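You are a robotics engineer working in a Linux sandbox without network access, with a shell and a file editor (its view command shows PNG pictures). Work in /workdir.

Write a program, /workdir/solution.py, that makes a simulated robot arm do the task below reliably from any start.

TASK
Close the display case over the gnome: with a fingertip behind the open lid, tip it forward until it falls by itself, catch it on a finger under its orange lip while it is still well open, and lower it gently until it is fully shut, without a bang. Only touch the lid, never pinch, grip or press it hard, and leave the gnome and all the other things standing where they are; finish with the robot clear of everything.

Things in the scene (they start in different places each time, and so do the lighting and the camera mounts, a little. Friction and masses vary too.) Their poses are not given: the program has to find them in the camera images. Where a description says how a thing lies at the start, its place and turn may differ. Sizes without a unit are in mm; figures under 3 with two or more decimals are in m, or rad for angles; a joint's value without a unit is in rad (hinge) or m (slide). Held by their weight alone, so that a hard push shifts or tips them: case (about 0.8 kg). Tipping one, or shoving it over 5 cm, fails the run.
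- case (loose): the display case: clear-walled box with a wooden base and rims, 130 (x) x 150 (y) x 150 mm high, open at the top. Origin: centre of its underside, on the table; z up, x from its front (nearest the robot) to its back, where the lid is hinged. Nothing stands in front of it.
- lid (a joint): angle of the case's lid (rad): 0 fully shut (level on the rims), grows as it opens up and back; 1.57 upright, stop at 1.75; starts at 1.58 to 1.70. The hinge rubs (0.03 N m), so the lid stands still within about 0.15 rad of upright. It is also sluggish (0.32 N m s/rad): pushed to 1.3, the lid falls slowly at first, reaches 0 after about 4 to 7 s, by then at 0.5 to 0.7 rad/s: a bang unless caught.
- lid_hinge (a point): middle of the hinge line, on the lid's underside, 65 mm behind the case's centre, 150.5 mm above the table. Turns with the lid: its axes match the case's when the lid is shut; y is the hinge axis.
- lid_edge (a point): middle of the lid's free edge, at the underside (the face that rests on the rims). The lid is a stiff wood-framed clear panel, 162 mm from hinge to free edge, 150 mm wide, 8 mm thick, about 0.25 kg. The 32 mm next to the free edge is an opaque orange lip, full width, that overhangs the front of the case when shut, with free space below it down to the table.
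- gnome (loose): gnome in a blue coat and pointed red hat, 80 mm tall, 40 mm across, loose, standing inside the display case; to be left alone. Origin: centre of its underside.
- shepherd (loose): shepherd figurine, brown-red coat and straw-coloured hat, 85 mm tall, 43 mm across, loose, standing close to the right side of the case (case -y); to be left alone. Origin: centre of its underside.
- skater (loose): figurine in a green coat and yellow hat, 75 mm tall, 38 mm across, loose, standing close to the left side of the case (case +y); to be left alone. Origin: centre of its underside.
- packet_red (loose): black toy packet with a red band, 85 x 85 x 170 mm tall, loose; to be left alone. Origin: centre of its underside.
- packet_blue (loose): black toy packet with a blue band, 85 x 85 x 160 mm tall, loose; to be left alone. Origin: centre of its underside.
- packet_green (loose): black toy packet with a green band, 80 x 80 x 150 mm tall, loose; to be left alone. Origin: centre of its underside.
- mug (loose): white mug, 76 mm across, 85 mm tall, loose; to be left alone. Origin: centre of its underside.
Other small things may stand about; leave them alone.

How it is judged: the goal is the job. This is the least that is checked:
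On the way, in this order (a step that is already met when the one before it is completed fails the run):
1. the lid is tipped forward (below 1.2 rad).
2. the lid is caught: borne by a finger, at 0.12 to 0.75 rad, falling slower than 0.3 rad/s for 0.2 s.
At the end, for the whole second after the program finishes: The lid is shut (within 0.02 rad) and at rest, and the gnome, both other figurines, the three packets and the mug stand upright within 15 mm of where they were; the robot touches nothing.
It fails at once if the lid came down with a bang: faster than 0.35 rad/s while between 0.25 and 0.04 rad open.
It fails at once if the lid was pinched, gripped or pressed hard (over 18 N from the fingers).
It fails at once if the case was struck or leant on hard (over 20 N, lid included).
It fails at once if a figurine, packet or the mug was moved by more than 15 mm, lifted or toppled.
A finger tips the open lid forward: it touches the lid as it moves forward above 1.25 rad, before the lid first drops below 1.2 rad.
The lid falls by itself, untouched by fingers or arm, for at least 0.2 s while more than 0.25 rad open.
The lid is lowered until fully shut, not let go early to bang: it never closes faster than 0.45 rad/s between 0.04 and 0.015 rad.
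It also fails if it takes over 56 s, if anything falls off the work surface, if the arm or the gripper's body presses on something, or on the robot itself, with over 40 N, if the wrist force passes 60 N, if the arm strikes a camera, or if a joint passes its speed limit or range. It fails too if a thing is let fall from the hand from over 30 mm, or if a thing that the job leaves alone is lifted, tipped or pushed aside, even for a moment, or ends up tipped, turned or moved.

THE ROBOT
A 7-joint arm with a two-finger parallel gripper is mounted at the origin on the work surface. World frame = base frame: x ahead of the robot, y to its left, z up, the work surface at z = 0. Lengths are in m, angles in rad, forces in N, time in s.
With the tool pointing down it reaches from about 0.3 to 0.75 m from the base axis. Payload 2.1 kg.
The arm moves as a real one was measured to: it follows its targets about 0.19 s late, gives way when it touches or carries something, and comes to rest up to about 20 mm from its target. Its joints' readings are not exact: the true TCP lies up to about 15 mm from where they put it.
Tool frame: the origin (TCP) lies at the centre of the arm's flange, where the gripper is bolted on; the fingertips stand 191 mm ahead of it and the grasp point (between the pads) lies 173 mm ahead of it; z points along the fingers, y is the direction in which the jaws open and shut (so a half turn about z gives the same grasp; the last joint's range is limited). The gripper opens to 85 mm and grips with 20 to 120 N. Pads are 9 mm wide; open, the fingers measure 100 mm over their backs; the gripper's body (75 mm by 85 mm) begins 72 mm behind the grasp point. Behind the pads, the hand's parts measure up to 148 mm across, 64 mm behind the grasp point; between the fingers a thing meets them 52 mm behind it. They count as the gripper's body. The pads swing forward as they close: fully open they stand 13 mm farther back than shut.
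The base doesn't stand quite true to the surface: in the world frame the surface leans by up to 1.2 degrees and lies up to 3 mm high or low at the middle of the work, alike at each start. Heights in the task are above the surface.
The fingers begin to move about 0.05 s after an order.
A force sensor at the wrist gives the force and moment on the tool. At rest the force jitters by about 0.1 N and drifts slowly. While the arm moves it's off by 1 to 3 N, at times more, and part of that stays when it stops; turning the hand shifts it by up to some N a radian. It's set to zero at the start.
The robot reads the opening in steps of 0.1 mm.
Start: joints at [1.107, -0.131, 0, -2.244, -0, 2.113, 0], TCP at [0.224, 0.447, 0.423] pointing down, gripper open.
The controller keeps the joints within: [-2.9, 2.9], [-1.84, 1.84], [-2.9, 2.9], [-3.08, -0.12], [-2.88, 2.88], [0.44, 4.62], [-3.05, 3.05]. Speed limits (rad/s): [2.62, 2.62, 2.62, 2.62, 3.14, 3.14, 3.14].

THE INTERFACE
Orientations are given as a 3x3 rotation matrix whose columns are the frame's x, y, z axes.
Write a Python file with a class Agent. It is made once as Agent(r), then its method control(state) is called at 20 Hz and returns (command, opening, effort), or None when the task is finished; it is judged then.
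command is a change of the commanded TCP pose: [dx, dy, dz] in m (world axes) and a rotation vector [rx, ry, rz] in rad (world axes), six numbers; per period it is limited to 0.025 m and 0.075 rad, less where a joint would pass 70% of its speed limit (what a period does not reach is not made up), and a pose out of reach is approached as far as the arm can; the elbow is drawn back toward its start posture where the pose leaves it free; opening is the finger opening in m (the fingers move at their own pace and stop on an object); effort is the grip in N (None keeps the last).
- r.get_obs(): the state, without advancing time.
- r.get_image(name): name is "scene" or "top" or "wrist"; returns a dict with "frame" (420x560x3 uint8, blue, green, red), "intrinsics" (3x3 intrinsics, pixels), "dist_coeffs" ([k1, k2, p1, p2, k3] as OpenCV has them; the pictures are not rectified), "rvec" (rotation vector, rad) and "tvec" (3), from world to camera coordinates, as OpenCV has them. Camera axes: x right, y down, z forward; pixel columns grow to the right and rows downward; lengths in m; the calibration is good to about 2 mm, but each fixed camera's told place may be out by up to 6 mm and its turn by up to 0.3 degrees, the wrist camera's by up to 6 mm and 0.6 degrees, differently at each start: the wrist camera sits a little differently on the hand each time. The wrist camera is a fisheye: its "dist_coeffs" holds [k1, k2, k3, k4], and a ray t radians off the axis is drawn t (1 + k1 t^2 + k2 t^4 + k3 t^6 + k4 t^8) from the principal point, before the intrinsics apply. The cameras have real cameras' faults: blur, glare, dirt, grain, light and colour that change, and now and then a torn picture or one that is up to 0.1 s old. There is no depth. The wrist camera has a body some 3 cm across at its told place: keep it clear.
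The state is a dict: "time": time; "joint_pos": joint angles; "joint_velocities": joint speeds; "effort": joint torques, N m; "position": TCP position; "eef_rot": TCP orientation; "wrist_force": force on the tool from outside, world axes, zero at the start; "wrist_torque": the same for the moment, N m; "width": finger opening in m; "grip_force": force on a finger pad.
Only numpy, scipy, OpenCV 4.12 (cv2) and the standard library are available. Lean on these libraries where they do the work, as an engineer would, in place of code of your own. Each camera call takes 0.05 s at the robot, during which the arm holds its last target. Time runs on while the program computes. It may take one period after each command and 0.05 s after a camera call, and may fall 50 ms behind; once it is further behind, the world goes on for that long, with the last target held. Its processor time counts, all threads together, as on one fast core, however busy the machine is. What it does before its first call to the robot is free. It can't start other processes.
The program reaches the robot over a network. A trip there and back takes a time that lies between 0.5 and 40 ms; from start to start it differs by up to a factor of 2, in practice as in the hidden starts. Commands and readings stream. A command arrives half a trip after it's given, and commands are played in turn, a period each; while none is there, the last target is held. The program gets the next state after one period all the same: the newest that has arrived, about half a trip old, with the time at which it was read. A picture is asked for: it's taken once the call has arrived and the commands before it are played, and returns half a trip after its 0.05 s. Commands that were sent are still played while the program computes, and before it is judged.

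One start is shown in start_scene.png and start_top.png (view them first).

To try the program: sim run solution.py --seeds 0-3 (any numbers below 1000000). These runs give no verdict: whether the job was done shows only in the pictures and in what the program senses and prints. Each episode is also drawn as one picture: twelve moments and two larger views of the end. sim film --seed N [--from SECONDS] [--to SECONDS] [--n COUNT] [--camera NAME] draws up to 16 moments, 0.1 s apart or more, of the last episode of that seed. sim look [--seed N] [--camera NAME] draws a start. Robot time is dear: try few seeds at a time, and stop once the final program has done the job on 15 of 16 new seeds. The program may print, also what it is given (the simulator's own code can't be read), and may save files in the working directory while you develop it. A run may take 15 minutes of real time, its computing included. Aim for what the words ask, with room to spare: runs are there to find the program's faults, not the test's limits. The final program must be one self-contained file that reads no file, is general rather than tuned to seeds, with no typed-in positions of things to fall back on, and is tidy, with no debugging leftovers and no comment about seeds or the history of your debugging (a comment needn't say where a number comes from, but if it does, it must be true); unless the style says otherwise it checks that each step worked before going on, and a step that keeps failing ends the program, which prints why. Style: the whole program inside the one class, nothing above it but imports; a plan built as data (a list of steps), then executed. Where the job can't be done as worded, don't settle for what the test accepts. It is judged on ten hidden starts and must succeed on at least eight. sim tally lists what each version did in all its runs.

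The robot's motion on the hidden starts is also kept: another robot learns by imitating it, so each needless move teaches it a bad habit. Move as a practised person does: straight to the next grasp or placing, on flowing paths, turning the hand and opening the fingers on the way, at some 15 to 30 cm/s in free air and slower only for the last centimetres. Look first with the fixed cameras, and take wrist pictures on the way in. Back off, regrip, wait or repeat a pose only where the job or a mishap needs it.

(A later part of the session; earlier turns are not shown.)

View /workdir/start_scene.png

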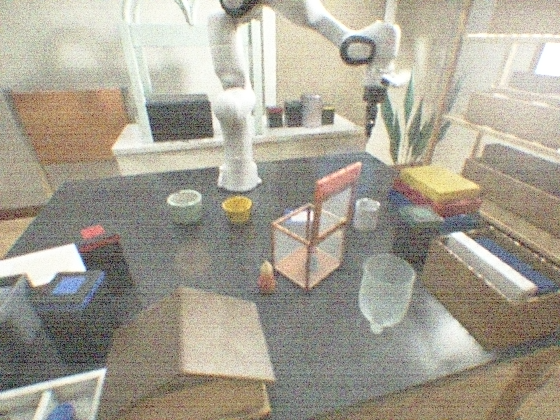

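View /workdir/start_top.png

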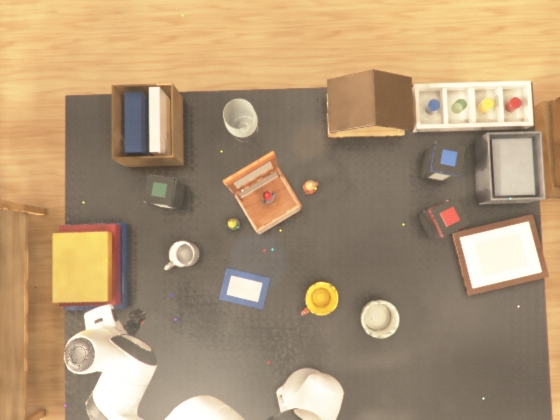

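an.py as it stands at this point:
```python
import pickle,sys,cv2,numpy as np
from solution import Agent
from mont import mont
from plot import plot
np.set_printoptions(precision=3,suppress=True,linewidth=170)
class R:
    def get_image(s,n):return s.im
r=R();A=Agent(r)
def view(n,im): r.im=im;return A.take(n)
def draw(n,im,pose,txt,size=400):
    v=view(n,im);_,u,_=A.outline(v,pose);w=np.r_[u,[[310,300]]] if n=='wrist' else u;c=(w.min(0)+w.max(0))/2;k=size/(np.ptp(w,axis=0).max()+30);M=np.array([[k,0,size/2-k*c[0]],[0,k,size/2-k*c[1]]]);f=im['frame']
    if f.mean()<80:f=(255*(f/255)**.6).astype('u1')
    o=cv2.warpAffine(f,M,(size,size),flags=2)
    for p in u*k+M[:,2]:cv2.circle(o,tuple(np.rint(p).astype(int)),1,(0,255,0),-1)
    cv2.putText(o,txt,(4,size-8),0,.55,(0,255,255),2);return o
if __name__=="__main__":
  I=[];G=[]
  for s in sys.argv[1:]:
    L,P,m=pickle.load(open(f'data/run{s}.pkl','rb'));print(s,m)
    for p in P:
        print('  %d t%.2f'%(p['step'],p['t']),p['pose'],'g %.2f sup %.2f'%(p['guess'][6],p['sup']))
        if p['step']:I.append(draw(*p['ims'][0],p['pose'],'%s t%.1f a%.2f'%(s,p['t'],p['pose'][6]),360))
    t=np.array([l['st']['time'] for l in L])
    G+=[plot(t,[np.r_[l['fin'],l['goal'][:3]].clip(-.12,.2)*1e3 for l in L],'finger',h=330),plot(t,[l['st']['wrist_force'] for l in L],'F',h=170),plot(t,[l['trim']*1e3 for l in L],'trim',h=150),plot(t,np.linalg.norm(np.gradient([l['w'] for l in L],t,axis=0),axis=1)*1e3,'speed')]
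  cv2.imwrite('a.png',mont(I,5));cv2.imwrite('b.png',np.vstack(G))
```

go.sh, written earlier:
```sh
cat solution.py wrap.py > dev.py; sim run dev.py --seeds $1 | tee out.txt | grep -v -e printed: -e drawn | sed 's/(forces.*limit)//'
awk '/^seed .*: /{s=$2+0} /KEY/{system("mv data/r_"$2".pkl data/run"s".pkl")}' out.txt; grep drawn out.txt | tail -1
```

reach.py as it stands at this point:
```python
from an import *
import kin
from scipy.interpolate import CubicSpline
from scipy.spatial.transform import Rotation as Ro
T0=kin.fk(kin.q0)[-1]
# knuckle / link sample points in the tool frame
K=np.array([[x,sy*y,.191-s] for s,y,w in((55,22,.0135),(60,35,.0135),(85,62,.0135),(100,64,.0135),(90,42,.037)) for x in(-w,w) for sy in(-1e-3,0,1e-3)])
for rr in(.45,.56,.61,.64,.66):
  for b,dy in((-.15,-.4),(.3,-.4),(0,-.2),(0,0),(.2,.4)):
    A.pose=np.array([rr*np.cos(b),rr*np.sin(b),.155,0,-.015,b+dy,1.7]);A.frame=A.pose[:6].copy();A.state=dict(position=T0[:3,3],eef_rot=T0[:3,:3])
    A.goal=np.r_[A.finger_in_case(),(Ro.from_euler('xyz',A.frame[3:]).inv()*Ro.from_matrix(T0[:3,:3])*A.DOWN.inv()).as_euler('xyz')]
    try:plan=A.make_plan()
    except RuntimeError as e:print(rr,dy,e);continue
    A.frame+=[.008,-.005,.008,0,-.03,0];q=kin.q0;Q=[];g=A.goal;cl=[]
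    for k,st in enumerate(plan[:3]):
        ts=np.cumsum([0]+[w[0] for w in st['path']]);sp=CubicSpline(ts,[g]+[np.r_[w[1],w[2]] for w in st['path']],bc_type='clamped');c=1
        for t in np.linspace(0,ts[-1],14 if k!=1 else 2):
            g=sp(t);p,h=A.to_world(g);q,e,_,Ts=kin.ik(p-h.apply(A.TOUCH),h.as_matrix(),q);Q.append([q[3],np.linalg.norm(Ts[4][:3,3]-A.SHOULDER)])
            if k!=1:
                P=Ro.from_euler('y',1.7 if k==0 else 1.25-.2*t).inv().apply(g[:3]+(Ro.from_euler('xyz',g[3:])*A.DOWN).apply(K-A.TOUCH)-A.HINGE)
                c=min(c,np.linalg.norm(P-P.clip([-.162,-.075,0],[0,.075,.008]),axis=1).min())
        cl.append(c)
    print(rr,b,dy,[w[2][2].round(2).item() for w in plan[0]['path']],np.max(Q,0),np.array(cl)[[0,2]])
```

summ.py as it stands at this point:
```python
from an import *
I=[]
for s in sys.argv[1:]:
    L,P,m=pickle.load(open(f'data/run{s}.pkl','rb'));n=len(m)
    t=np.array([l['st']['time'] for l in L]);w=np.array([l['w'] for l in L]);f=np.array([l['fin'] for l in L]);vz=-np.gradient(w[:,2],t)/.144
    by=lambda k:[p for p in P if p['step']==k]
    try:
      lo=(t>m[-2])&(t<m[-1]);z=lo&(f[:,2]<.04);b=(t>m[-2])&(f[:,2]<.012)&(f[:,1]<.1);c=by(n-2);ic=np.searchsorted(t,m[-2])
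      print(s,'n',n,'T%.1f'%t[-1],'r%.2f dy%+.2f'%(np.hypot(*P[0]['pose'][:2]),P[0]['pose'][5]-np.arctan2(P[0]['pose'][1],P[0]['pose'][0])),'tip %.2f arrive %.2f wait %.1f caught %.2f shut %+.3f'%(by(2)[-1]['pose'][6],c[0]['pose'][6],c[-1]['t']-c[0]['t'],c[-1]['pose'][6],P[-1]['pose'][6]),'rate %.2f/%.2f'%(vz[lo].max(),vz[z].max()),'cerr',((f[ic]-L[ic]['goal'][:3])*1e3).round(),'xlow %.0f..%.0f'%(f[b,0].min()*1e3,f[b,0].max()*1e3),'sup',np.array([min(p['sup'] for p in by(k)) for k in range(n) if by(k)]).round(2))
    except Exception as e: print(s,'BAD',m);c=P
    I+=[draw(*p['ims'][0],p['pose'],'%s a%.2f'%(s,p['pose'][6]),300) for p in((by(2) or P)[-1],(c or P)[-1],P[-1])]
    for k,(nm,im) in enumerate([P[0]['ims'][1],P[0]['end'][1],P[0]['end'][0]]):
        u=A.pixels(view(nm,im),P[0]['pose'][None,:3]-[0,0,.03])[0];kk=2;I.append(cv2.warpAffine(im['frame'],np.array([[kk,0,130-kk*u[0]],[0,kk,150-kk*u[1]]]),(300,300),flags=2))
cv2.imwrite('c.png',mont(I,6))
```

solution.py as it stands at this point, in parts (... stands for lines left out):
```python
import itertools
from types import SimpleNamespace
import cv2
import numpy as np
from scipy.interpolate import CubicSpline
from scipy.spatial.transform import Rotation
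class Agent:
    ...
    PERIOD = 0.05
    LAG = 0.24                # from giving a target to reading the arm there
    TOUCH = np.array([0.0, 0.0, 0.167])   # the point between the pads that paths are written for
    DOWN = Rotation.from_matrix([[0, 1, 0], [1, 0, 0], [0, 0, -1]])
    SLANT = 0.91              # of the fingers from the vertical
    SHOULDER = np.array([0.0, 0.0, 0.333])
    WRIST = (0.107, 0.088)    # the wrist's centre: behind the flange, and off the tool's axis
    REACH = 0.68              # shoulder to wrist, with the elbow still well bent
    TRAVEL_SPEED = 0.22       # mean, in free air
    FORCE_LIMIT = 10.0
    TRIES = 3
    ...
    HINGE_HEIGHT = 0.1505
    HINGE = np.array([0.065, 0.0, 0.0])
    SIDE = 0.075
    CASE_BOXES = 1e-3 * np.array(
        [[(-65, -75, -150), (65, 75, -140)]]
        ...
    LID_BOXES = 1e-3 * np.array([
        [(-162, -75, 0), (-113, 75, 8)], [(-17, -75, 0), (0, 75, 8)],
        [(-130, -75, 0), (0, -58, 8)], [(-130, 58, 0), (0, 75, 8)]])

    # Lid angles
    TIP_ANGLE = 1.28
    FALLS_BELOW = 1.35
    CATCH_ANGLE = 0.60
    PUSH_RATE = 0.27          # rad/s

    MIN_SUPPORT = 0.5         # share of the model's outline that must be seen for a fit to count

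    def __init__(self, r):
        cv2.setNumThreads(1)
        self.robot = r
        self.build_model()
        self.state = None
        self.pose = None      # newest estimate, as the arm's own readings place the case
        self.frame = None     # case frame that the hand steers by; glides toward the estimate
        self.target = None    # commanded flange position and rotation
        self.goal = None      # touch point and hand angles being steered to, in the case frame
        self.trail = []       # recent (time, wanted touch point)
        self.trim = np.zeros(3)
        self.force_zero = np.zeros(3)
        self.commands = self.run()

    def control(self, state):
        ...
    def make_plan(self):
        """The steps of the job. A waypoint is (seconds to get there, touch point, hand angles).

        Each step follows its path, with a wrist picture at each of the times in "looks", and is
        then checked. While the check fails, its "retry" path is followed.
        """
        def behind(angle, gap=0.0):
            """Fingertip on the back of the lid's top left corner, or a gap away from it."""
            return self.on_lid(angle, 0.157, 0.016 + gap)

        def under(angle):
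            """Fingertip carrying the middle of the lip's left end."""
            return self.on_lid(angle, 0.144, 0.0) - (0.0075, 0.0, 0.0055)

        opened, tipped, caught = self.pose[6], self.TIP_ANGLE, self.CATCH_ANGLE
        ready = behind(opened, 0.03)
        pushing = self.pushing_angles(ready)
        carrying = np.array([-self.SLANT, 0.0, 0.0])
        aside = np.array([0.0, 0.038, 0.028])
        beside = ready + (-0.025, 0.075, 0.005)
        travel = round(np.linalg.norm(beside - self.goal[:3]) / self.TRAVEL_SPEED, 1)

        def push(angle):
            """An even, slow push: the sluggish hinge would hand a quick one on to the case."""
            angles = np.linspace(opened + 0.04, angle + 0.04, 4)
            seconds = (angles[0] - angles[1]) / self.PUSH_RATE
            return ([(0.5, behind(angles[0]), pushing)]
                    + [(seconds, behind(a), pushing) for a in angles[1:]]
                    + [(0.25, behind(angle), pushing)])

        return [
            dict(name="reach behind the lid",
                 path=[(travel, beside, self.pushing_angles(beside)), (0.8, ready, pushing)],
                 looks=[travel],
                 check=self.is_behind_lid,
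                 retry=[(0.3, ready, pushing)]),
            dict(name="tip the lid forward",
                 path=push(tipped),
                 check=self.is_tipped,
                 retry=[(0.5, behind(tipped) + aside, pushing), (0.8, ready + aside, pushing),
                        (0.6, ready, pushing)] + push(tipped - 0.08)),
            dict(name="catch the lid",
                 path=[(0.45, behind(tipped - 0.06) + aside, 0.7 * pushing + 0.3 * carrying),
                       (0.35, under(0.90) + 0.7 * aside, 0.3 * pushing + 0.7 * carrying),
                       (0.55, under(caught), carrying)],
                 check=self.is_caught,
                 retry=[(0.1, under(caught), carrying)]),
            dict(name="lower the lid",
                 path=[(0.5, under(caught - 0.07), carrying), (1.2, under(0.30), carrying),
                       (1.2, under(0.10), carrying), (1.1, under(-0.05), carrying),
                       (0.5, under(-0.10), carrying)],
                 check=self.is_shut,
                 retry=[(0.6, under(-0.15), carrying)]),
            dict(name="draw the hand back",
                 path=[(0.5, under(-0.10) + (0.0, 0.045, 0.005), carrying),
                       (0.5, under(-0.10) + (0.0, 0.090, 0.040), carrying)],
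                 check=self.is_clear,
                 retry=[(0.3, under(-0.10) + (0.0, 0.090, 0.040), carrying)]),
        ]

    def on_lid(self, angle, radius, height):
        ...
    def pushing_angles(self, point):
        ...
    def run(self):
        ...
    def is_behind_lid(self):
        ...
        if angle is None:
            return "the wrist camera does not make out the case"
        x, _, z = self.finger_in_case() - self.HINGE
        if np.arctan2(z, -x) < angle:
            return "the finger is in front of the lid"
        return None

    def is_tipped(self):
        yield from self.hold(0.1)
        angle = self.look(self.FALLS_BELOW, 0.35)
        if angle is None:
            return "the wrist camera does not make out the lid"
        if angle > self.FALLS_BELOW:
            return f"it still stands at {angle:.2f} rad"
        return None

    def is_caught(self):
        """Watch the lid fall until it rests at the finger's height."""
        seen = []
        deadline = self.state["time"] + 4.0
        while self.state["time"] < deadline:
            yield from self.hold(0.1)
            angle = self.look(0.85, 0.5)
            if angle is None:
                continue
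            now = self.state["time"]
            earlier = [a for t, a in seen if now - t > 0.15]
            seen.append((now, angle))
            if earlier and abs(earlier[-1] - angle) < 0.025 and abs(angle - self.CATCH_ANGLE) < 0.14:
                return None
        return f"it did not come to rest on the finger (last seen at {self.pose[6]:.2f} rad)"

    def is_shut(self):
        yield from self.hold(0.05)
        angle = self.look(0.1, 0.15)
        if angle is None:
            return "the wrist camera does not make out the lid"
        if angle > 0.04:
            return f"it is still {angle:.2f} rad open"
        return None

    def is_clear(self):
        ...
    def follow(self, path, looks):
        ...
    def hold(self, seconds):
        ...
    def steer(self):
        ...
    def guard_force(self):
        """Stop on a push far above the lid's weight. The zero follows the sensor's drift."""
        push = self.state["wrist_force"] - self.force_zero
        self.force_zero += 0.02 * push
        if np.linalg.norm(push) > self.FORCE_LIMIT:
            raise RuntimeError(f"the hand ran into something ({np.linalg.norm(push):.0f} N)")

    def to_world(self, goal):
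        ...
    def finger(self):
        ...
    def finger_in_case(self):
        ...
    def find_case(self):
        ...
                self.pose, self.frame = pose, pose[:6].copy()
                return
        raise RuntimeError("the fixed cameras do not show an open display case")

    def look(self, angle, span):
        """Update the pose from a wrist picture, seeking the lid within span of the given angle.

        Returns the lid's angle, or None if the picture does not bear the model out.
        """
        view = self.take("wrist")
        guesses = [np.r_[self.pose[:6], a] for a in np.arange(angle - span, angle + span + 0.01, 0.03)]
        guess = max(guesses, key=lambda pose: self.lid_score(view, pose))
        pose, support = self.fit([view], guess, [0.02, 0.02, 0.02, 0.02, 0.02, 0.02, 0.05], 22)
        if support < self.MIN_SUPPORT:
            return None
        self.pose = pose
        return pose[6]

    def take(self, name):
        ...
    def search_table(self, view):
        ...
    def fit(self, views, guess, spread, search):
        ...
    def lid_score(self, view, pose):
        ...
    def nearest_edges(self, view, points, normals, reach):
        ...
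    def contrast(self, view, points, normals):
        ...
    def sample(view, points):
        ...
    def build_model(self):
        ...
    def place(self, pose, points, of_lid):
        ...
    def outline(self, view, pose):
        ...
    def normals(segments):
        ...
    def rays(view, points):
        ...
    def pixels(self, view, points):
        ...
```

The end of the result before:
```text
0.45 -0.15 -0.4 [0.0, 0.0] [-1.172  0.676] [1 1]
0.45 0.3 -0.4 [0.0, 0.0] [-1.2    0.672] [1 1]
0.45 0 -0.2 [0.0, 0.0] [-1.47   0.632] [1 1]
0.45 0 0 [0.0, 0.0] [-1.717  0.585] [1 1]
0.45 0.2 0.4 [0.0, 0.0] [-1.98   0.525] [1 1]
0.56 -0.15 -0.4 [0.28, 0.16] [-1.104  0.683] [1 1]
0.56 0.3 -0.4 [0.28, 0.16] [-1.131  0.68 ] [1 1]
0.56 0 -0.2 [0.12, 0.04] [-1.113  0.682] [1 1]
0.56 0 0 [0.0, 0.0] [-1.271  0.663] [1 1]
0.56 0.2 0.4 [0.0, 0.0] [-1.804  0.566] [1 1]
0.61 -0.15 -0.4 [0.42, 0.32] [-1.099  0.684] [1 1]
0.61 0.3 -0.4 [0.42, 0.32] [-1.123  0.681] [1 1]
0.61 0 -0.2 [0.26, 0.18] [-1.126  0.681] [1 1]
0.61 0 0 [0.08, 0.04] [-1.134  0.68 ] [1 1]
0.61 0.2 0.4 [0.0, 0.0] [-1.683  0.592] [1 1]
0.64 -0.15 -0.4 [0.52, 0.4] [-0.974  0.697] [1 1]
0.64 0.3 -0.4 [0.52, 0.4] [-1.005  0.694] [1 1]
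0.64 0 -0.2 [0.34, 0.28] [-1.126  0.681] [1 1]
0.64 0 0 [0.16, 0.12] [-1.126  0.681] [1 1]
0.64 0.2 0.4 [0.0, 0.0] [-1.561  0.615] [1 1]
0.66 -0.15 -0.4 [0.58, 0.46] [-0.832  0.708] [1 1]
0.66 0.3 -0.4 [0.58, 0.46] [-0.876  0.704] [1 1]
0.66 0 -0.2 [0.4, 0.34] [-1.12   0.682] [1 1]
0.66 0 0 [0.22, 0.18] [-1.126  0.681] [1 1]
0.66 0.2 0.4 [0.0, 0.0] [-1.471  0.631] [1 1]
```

```bash
cd /workdir; sed -i 's/\.191-s\]/.191-s*1e-3]/; s/(.45,.56,.61,.64,.66)/(.5,.61,.64)/' reach.py; python3 reach.py; bash go.sh 2,4,6,7; python3 summ.py 2 4 6 7; python3 an.py 4 7 >/dev/null
```

View /workdir/c.png

View /workdir/b.png

```text
0.5 -0.15 -0.4 [0.12, 0.0] [-1.105  0.683] [0.024 0.025]
0.5 0.3 -0.4 [0.12, 0.0] [-1.136  0.68 ] [0.024 0.025]
0.5 0 -0.2 [0.0, 0.0] [-1.232  0.668] [0.024 0.025]
0.5 0 0 [0.0, 0.0] [-1.544  0.619] [0.024 0.025]
0.5 0.2 0.4 [0.0, 0.0] [-1.908  0.542] [0.024 0.025]
0.61 -0.15 -0.4 [0.42, 0.32] [-1.099  0.684] [0.013 0.025]
0.61 0.3 -0.4 [0.42, 0.32] [-1.123  0.681] [0.013 0.025]
0.61 0 -0.2 [0.26, 0.18] [-1.126  0.681] [0.016 0.025]
0.61 0 0 [0.08, 0.04] [-1.134  0.68 ] [0.022 0.025]
0.61 0.2 0.4 [0.0, 0.0] [-1.683  0.592] [0.024 0.025]
0.64 -0.15 -0.4 [0.52, 0.4] [-0.974  0.697] [0.012 0.024]
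0.64 0.3 -0.4 [0.52, 0.4] [-1.005  0.694] [0.012 0.024]
0.64 0 -0.2 [0.34, 0.28] [-1.126  0.681] [0.013 0.025]
0.64 0 0 [0.16, 0.12] [-1.126  0.681] [0.019 0.025]
0.64 0.2 0.4 [0.0, 0.0] [-1.561  0.615] [0.024 0.025]
seed 2: ran (16.6 s)
  peaks : {'wrist_N': 2.22, 'joint_speed': 0.24}
    END [ 0.     0.     0.    -0.     0.     0.007  0.018] 0.85
    KEY 6.5658 [0.0, 3.66, 6.0, 9.11, 13.75]
seed 4: ran (16.42 s)
  peaks : {'wrist_N': 2.08, 'joint_speed': 0.27}
    END [ 0.001 -0.003  0.     0.     0.     0.002  0.045] 0.67
    KEY 17.7627 [0.0, 4.01, 6.23, 9.02, 13.64]
seed 6: ran (16.59 s)
  peaks : {'wrist_N': 1.76, 'joint_speed': 0.22}
    END [ 0.001 -0.     0.    -0.    -0.    -0.009  0.016] 0.91
    KEY 8.0414 [0.0, 2.93, 5.46, 9.16, 13.79]
seed 7: ran (17.27 s)
  peaks : {'wrist_N': 2.16, 'joint_speed': 0.3}
    END [ 0.002 -0.     0.     0.     0.     0.016  0.02 ] 0.73
    KEY 12.3761 [0.0, 3.26, 5.5, 9.78, 14.42]
4 run
seed 7 drawn, picture: /workdir/pics/film_26_7.png
2 n 5 T15.1 r0.58 dy-0.16 tip 1.25 arrive 1.02 wait 1.6 caught 0.58 shut +0.001 rate 0.20/0.19 cerr [-0.  1. -3.] xlow -89..-83 sup [0.86 0.92 0.93 0.9  0.83]
4 n 5 T15.0 r0.56 dy-0.35 tip 1.25 arrive 0.98 wait 1.2 caught 0.64 shut -0.016 rate 0.19/0.19 cerr [ 0. -1. -2.] xlow -88..-83 sup [0.76 0.82 0.9  0.8  0.76]
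6 n 5 T15.1 r0.47 dy+0.11 tip 1.28 arrive 1.13 wait 2.2 caught 0.62 shut -0.005 rate 0.20/0.20 cerr [-1. -1. -2.] xlow -89..-81 sup [0.86 0.91 0.99 0.85 0.77]
7 n 5 T15.8 r0.60 dy-0.28 tip 1.30 arrive 1.15 wait 2.7 caught 0.63 shut -0.010 rate 0.22/0.18 cerr [ 1. -1. -4.] xlow -88..-83 sup [0.78 0.84 0.97 0.76 0.88]
```

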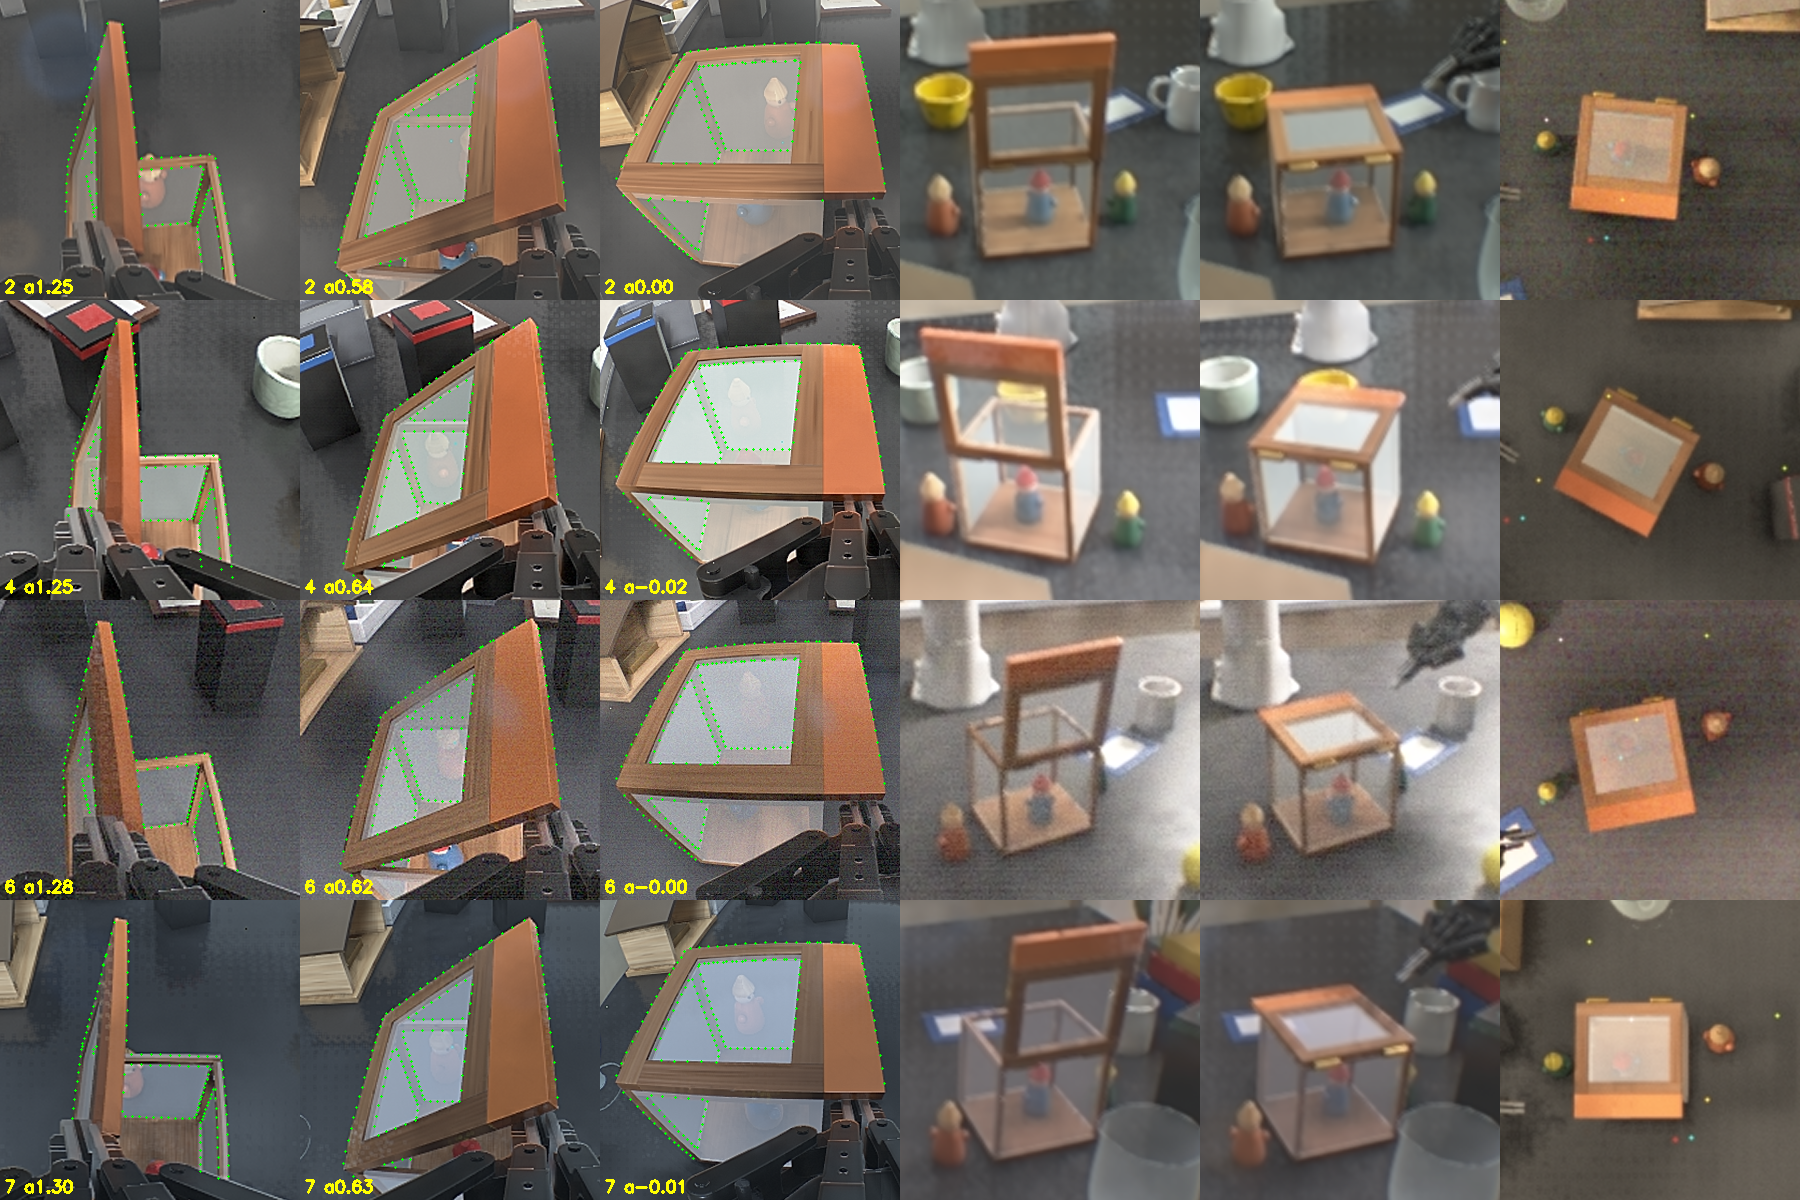

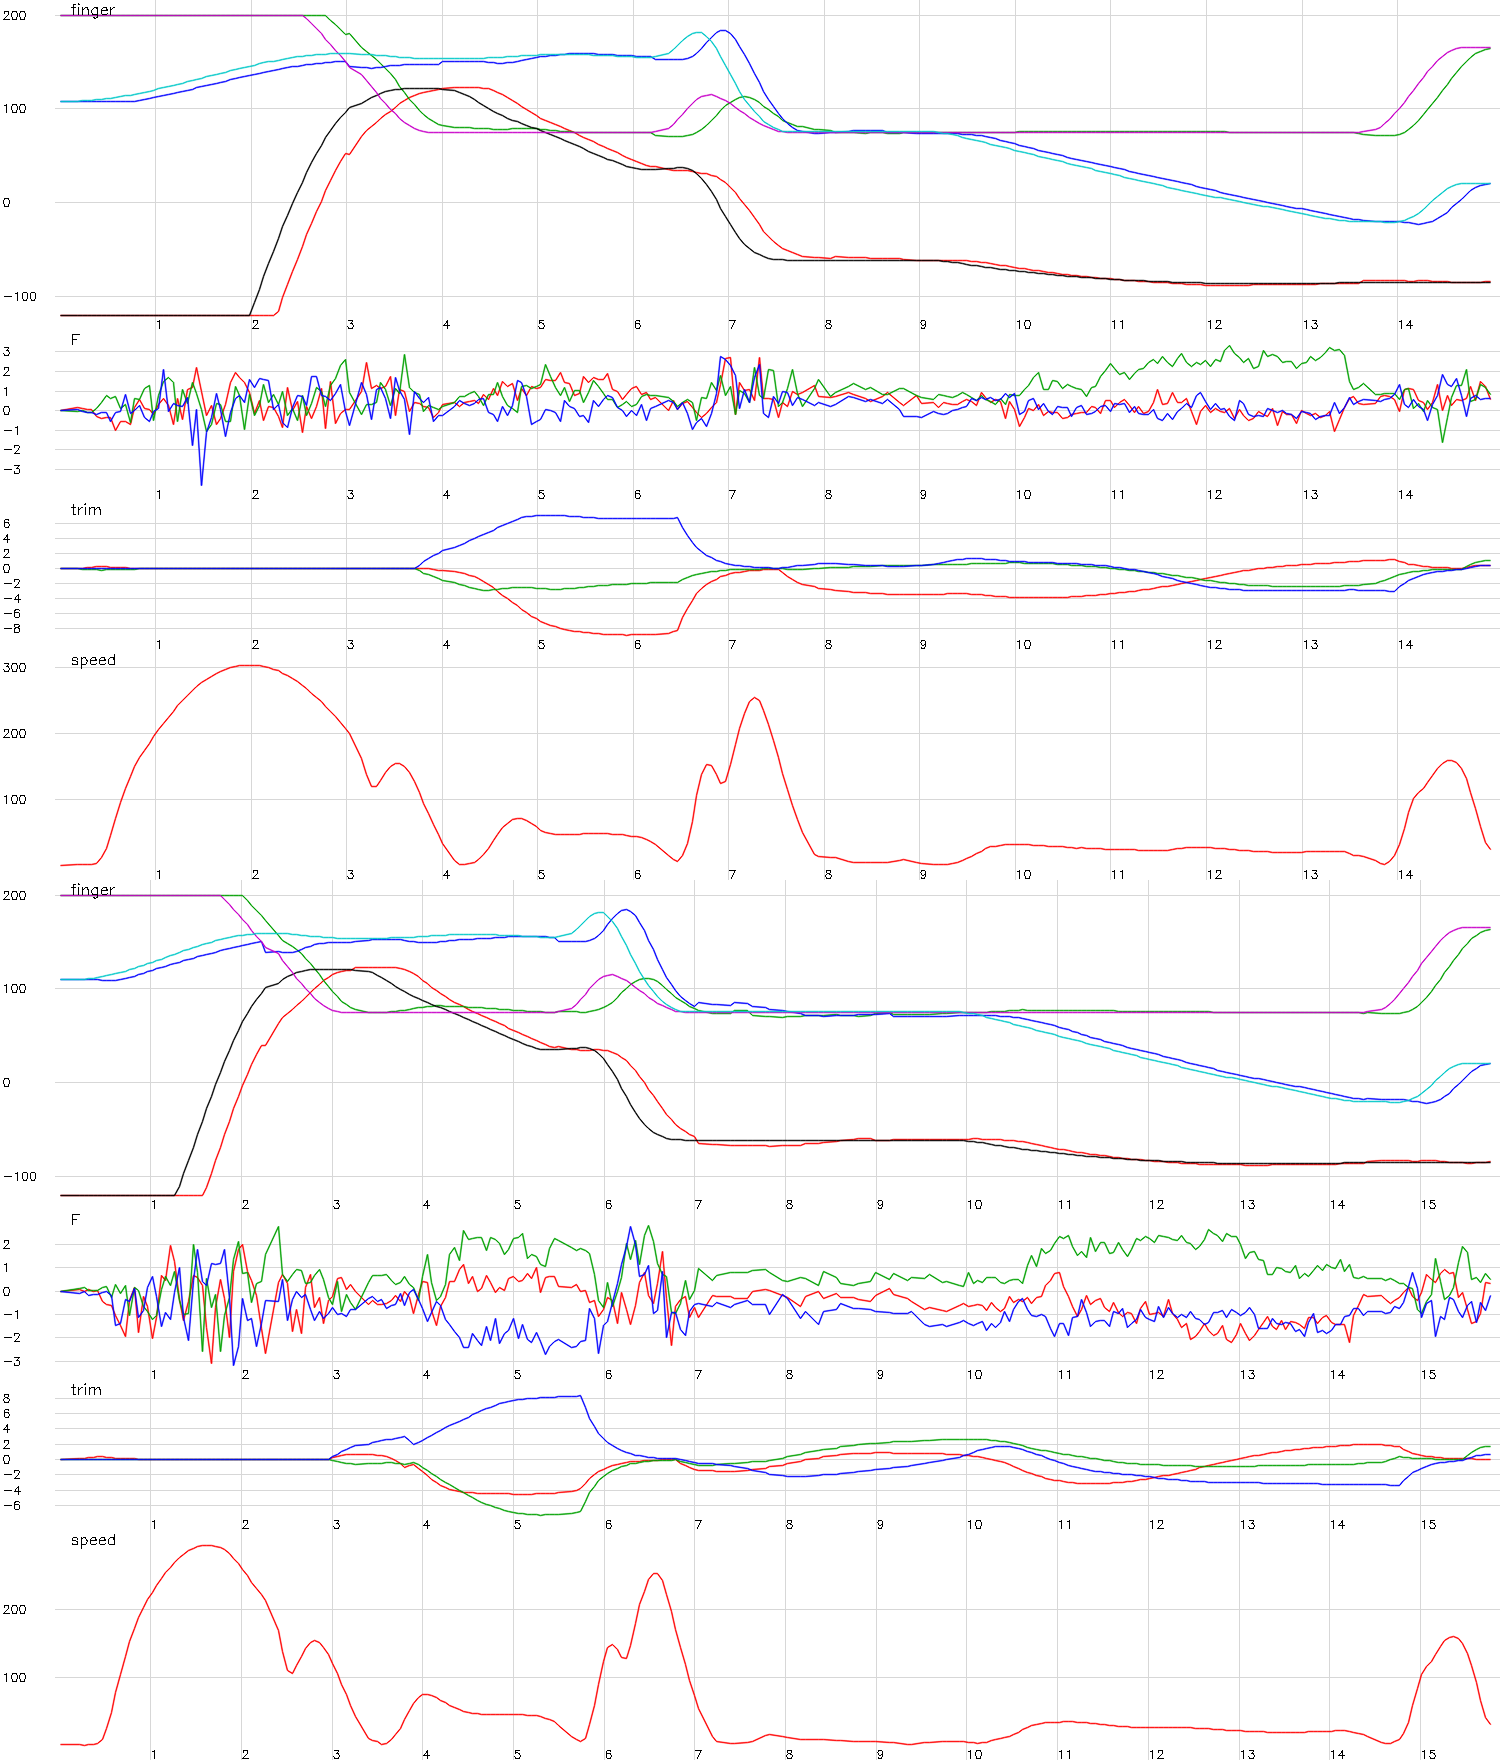

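```bash
cd /workdir; cat > land.py <<'E'
from an import *
I=[];G=[]
for s in sys.argv[1:]:
    L,P,m=pickle.load(open(f'data/run{s}.pkl','rb'));t=np.array([l['st']['time'] for l in L]);f=np.array([l['fin'] for l in L])
    F=np.array([np.r_[l['st']['wrist_force'],l['st']['wrist_torque']/.167] for l in L]);k=np.flatnonzero((t>m[-1]-1.7)&(t<m[-1]+.1))
    j=max(k,key=lambda i:np.linalg.norm(F[i:i+5].mean(0)-F[i-5:i].mean(0)));print(s,'lands at finger z %.0f, lowest %.0f'%(f[j,2]*1e3,f[t>m[-2],2].min()*1e3),'load',(F[j-5:j].mean(0)-F[j:j+5].mean(0))[:3].round(1))
    c=[p for p in P if p['step']==len(m)-2]
    for p in(c[0],c[-1]):
        v=view(*p['ims'][0]);st=c[-1]['state'];u=A.pixels(view(*c[-1]['ims'][0]),np.array([[-.0045,y,z] for y in(-.0075,.0075) for z in np.arange(.191,.14,-.01)])@st['eef_rot'].T+st['position'])
        M=np.array([[4,0,150-4*310],[0,4,150-4*278.]]);im=cv2.warpAffine((255*(p['ims'][0][1]['frame']/255)**.7).astype('u1'),M,(300,300),flags=2)
        for a in u*4+M[:,2]:cv2.circle(im,tuple(a.astype(int)),2,(0,255,0),-1)
        cv2.putText(im,s,(4,20),0,.7,(0,255,255),2);I.append(im)
cv2.imwrite('a.png',mont(I,6))
E
python3 land.py 0 1 2 3 4 6 7
```

View /workdir/a.png

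```text
0 lands at finger z -9, lowest -25 load [-1.2  1.  -1.1]
1 lands at finger z -12, lowest -21 load [-1.2  0.2 -0.9]
2 lands at finger z -9, lowest -23 load [-0.8  0.3 -0.8]
3 lands at finger z -15, lowest -21 load [-1.5  0.3 -1.1]
4 lands at finger z -17, lowest -23 load [-0.8  1.8 -0.5]
6 lands at finger z -13, lowest -22 load [-0.7  0.  -0.8]
7 lands at finger z -17, lowest -22 load [-1.1  0.5 -0.5]
```

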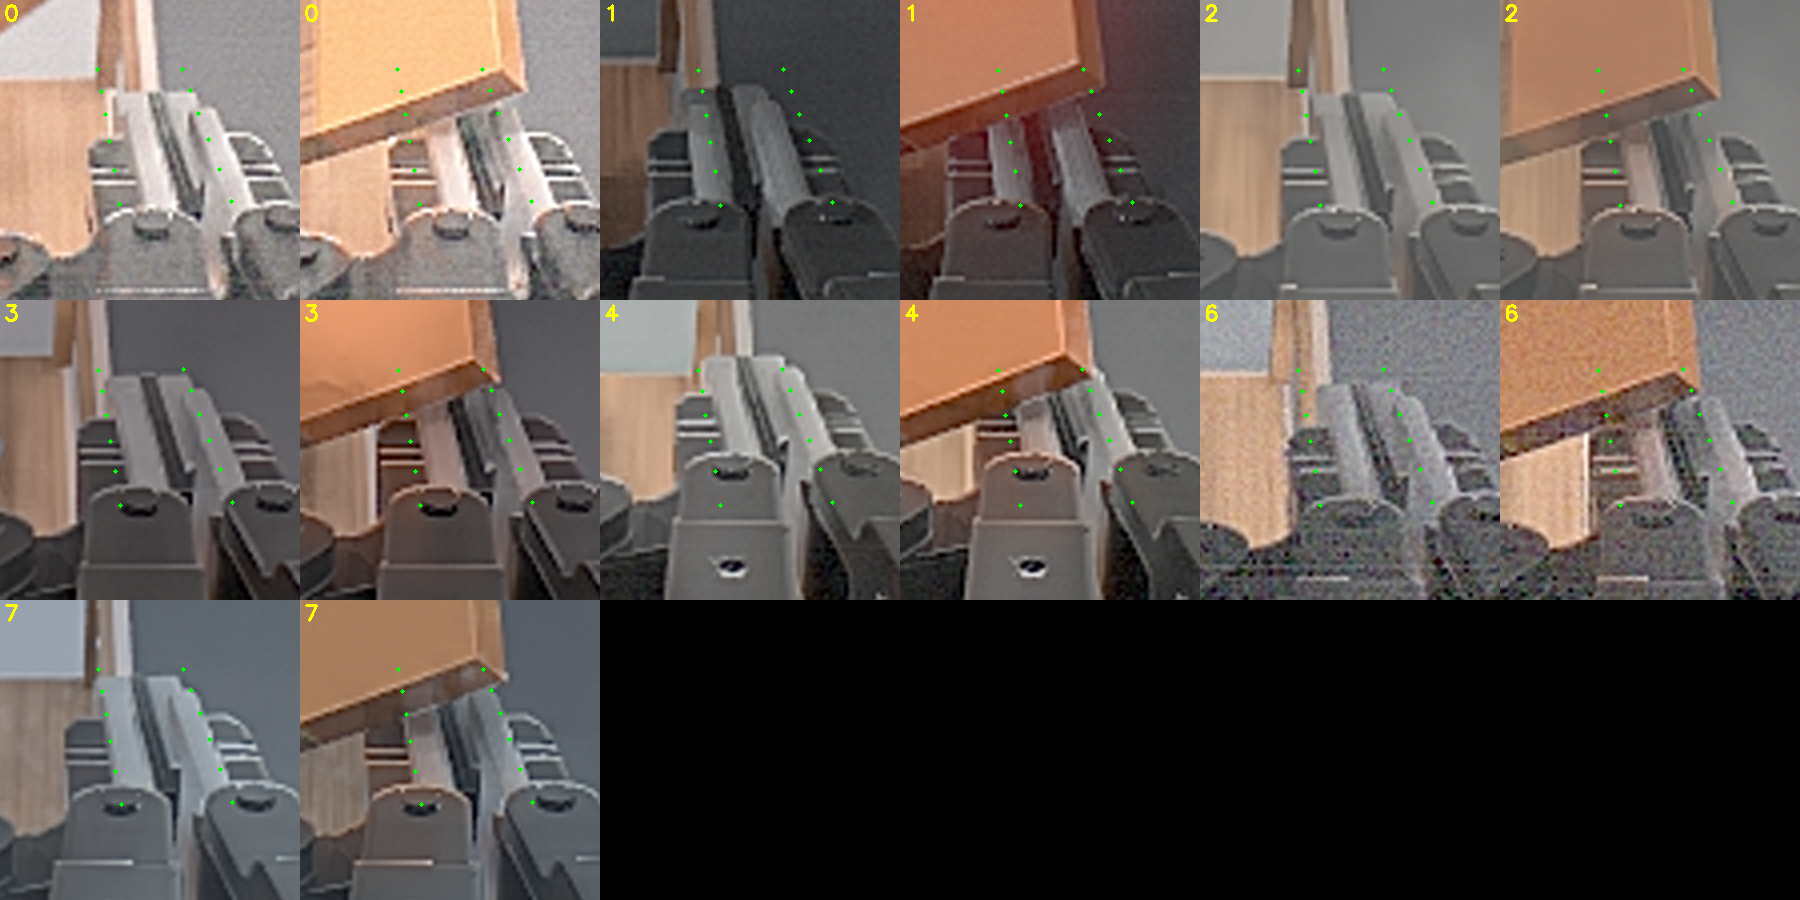

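```bash
cd /workdir; python3 - <<'E'
s=open('solution.py').read()
def rep(a,b,n=1):
    global s
    assert s.count(a)==n,(a,s.count(a))
    s=s.replace(a,b)
rep('''            """Fingertip carrying the middle of the lip's left end."""
            return self.on_lid(angle, 0.144, 0.0) - (0.0075, 0.0, 0.0055)
''','''            """Fingertip under the lip's left end: deepest for the catch, easing out on the way down."""
            return self.on_lid(angle, 0.144 - 0.004 * angle, 0.0) - (0.0075, 0.007 * angle, 0.0055)
''')
rep('''(1.1, under(-0.05), carrying),
                       (0.5, under(-0.10), carrying)]''','''(1.3, under(-0.09), carrying),
                       (0.5, below, carrying)]''')
rep("under(-0.15)","under(-0.19)")
rep("under(-0.10)","below",3)
rep("        beside = ready","        below = under(-0.14)\n        beside = ready")
rep("    CATCH_ANGLE = 0.60\n","    CATCH_ANGLE = 0.59\n    SHUT_BELOW = 0.02\n")
rep("if angle > 0.04:","if angle > self.SHUT_BELOW:")
a=s.index("    def is_tipped");b=s.index("    def is_shut")
s=s[:a]+'''    def is_tipped(self):
        """A lid that cannot be made out may be falling, so that is left for the catch to settle."""
        for _ in range(2):
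            yield from self.hold(0.1)
            angle = self.look(self.FALLS_BELOW, 0.35)
            if angle is None or angle < self.FALLS_BELOW:
                return None
        return f"it still stands at {angle:.2f} rad"

    def is_caught(self):
        """Watch the lid fall until it rests at the finger's height."""
        poses = []
        deadline = self.state["time"] + 4.0
        while self.state["time"] < deadline:
            yield from self.hold(0.1)
            angle = self.look(0.85, 0.5)
            if angle is None:
                continue
            poses.append(self.pose)
            still = len(poses) > 1 and abs(poses[-2][6] - angle) < 0.025
            if still and abs(angle - self.CATCH_ANGLE) < 0.14:
                self.pose = np.median(poses[-3:], axis=0)
                return None
        return f"it did not come to rest on the finger (last seen at {self.pose[6]:.2f} rad)"

'''+s[b:]
rep('''        push = self.state["wrist_force"] - self.force_zero
        self.force_zero += 0.02 * push
''','''        self.force += 0.4 * (self.state["wrist_force"] - self.force)
        push = self.force - self.force_zero
        self.force_zero += 0.02 * push
''')
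rep("        self.force_zero = np.zeros(3)\n","        self.force = np.zeros(3)\n        self.force_zero = np.zeros(3)\n")
a=s.index("        Returns the lid's angle, or None");b=s.index("    def take(")
s=s[:a]+'''        Returns the lid's angle, or None if two pictures running do not bear the model out.
        """
        guesses = [np.r_[self.pose[:6], a] for a in np.arange(angle - span, angle + span + 0.01, 0.03)]
        for _ in range(2):
            view = self.take("wrist")
            guess = guesses[np.argmax([self.lid_score(view, pose) for pose in guesses])]
            pose, support = self.fit([view], guess, [0.02] * 6 + [0.05], 22)
            if support > self.MIN_SUPPORT:
                self.pose = pose
                return pose[6]
        return None

'''+s[b:]
open('solution.py','w').write(s)
E
bash go.sh 100-105; python3 summ.py {100..105}; python3 land.py {100..105}; sim film --seed 100 --from 3 --to 15 --n 16
```

View /workdir/c.png

```text
seed 100: ran (16.54 s)
  peaks : {'wrist_N': 2.12, 'joint_speed': 0.27}
    END [ 0.001  0.001  0.    -0.     0.    -0.007  0.02 ] 0.8
    KEY 0.4415 [0.0, 3.46, 5.55, 8.85, 13.69]
seed 101: ran (16.01 s)
  peaks : {'wrist_N': 1.83, 'joint_speed': 0.22}
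    END [ 0.007 -0.003  0.     0.     0.     0.011  0.033] 0.92
    KEY 22.9073 [0.0, 3.42, 5.76, 8.38, 13.22]
seed 102: ran (16.37 s)
  peaks : {'wrist_N': 2.03, 'joint_speed': 0.23}
    END [ 0.    -0.     0.     0.     0.     0.016  0.014] 0.84
    KEY 14.1559 [0.0, 3.83, 6.27, 8.72, 13.56]
seed 103: ran (16.51 s)
  peaks : {'wrist_N': 1.84, 'joint_speed': 0.25}
    END [ 0.005 -0.001  0.    -0.     0.    -0.006  0.068] 0.79
    KEY 22.2952 [0.0, 3.14, 5.43, 8.84, 13.68]
seed 104: ran (16.57 s)
  peaks : {'wrist_N': 1.89, 'joint_speed': 0.28}
    END [ 0.002 -0.     0.    -0.    -0.    -0.016  0.033] 0.76
    KEY 0.5413 [0.0, 3.63, 5.92, 8.92, 13.76]
seed 105: ran (15.25 s)
  peaks : {'wrist_N': 2.1, 'joint_speed': 0.35}
    END [ 0.003  0.     0.001 -0.    -0.     0.014  0.041] 0.83
    KEY 30.1585 [0.0, 3.14, 5.48, 7.58, 12.42]
6 run
seed 105 drawn, picture: /workdir/pics/film_32_105.png
100 n 5 T15.0 r0.59 dy-0.26 tip 1.28 arrive 1.06 wait 1.8 caught 0.61 shut -0.005 rate 0.19/0.19 cerr [-1.  1. -2.] xlow -87..-84 sup [0.88 0.9  0.93 0.9  0.93]
101 n 5 T14.5 r0.49 dy+0.02 tip 1.26 arrive 0.98 wait 1.1 caught 0.62 shut -0.003 rate 0.19/0.19 cerr [-0. -0. -2.] xlow -89..-83 sup [0.88 0.92 0.9  0.91 0.93]
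102 n 5 T14.9 r0.48 dy-0.27 tip 1.20 arrive 0.91 wait 0.9 caught 0.66 shut -0.005 rate 0.19/0.19 cerr [-0. -0. -2.] xlow -87..-84 sup [0.88 0.89 0.87 0.84 0.98]
103 n 5 T15.0 r0.50 dy-0.09 tip 1.25 arrive 1.05 wait 1.9 caught 0.61 shut +0.005 rate 0.19/0.19 cerr [-0.  1. -2.] xlow -88..-84 sup [0.81 0.94 0.95 0.87 0.82]
104 n 5 T15.1 r0.56 dy-0.18 tip 1.28 arrive 1.03 wait 1.5 caught 0.61 shut -0.003 rate 0.19/0.19 cerr [-2.  0. -3.] xlow -87..-84 sup [0.81 0.95 0.94 0.91 0.89]
105 n 5 T13.8 r0.62 dy-0.10 tip 1.17 arrive 0.79 wait 0.6 caught 0.62 shut -0.005 rate 0.20/0.18 cerr [-3. -3. -4.] xlow -86..-85 sup [0.83 0.85 0.92 0.82 0.84]
100 lands at finger z -10, lowest -30 load [-0.4  0.3 -1.3]
101 lands at finger z -12, lowest -28 load [ 0.4 -0.1 -1. ]
102 lands at finger z -17, lowest -29 load [-0.4  0.  -0.8]
103 lands at finger z -10, lowest -28 load [-0.  -0.  -0.9]
104 lands at finger z -12, lowest -29 load [-0.4  0.  -1.1]
105 lands at finger z -17, lowest -29 load [-0.1 -0.3 -0.7]
picture: /workdir/pics/part_0_100.png
```

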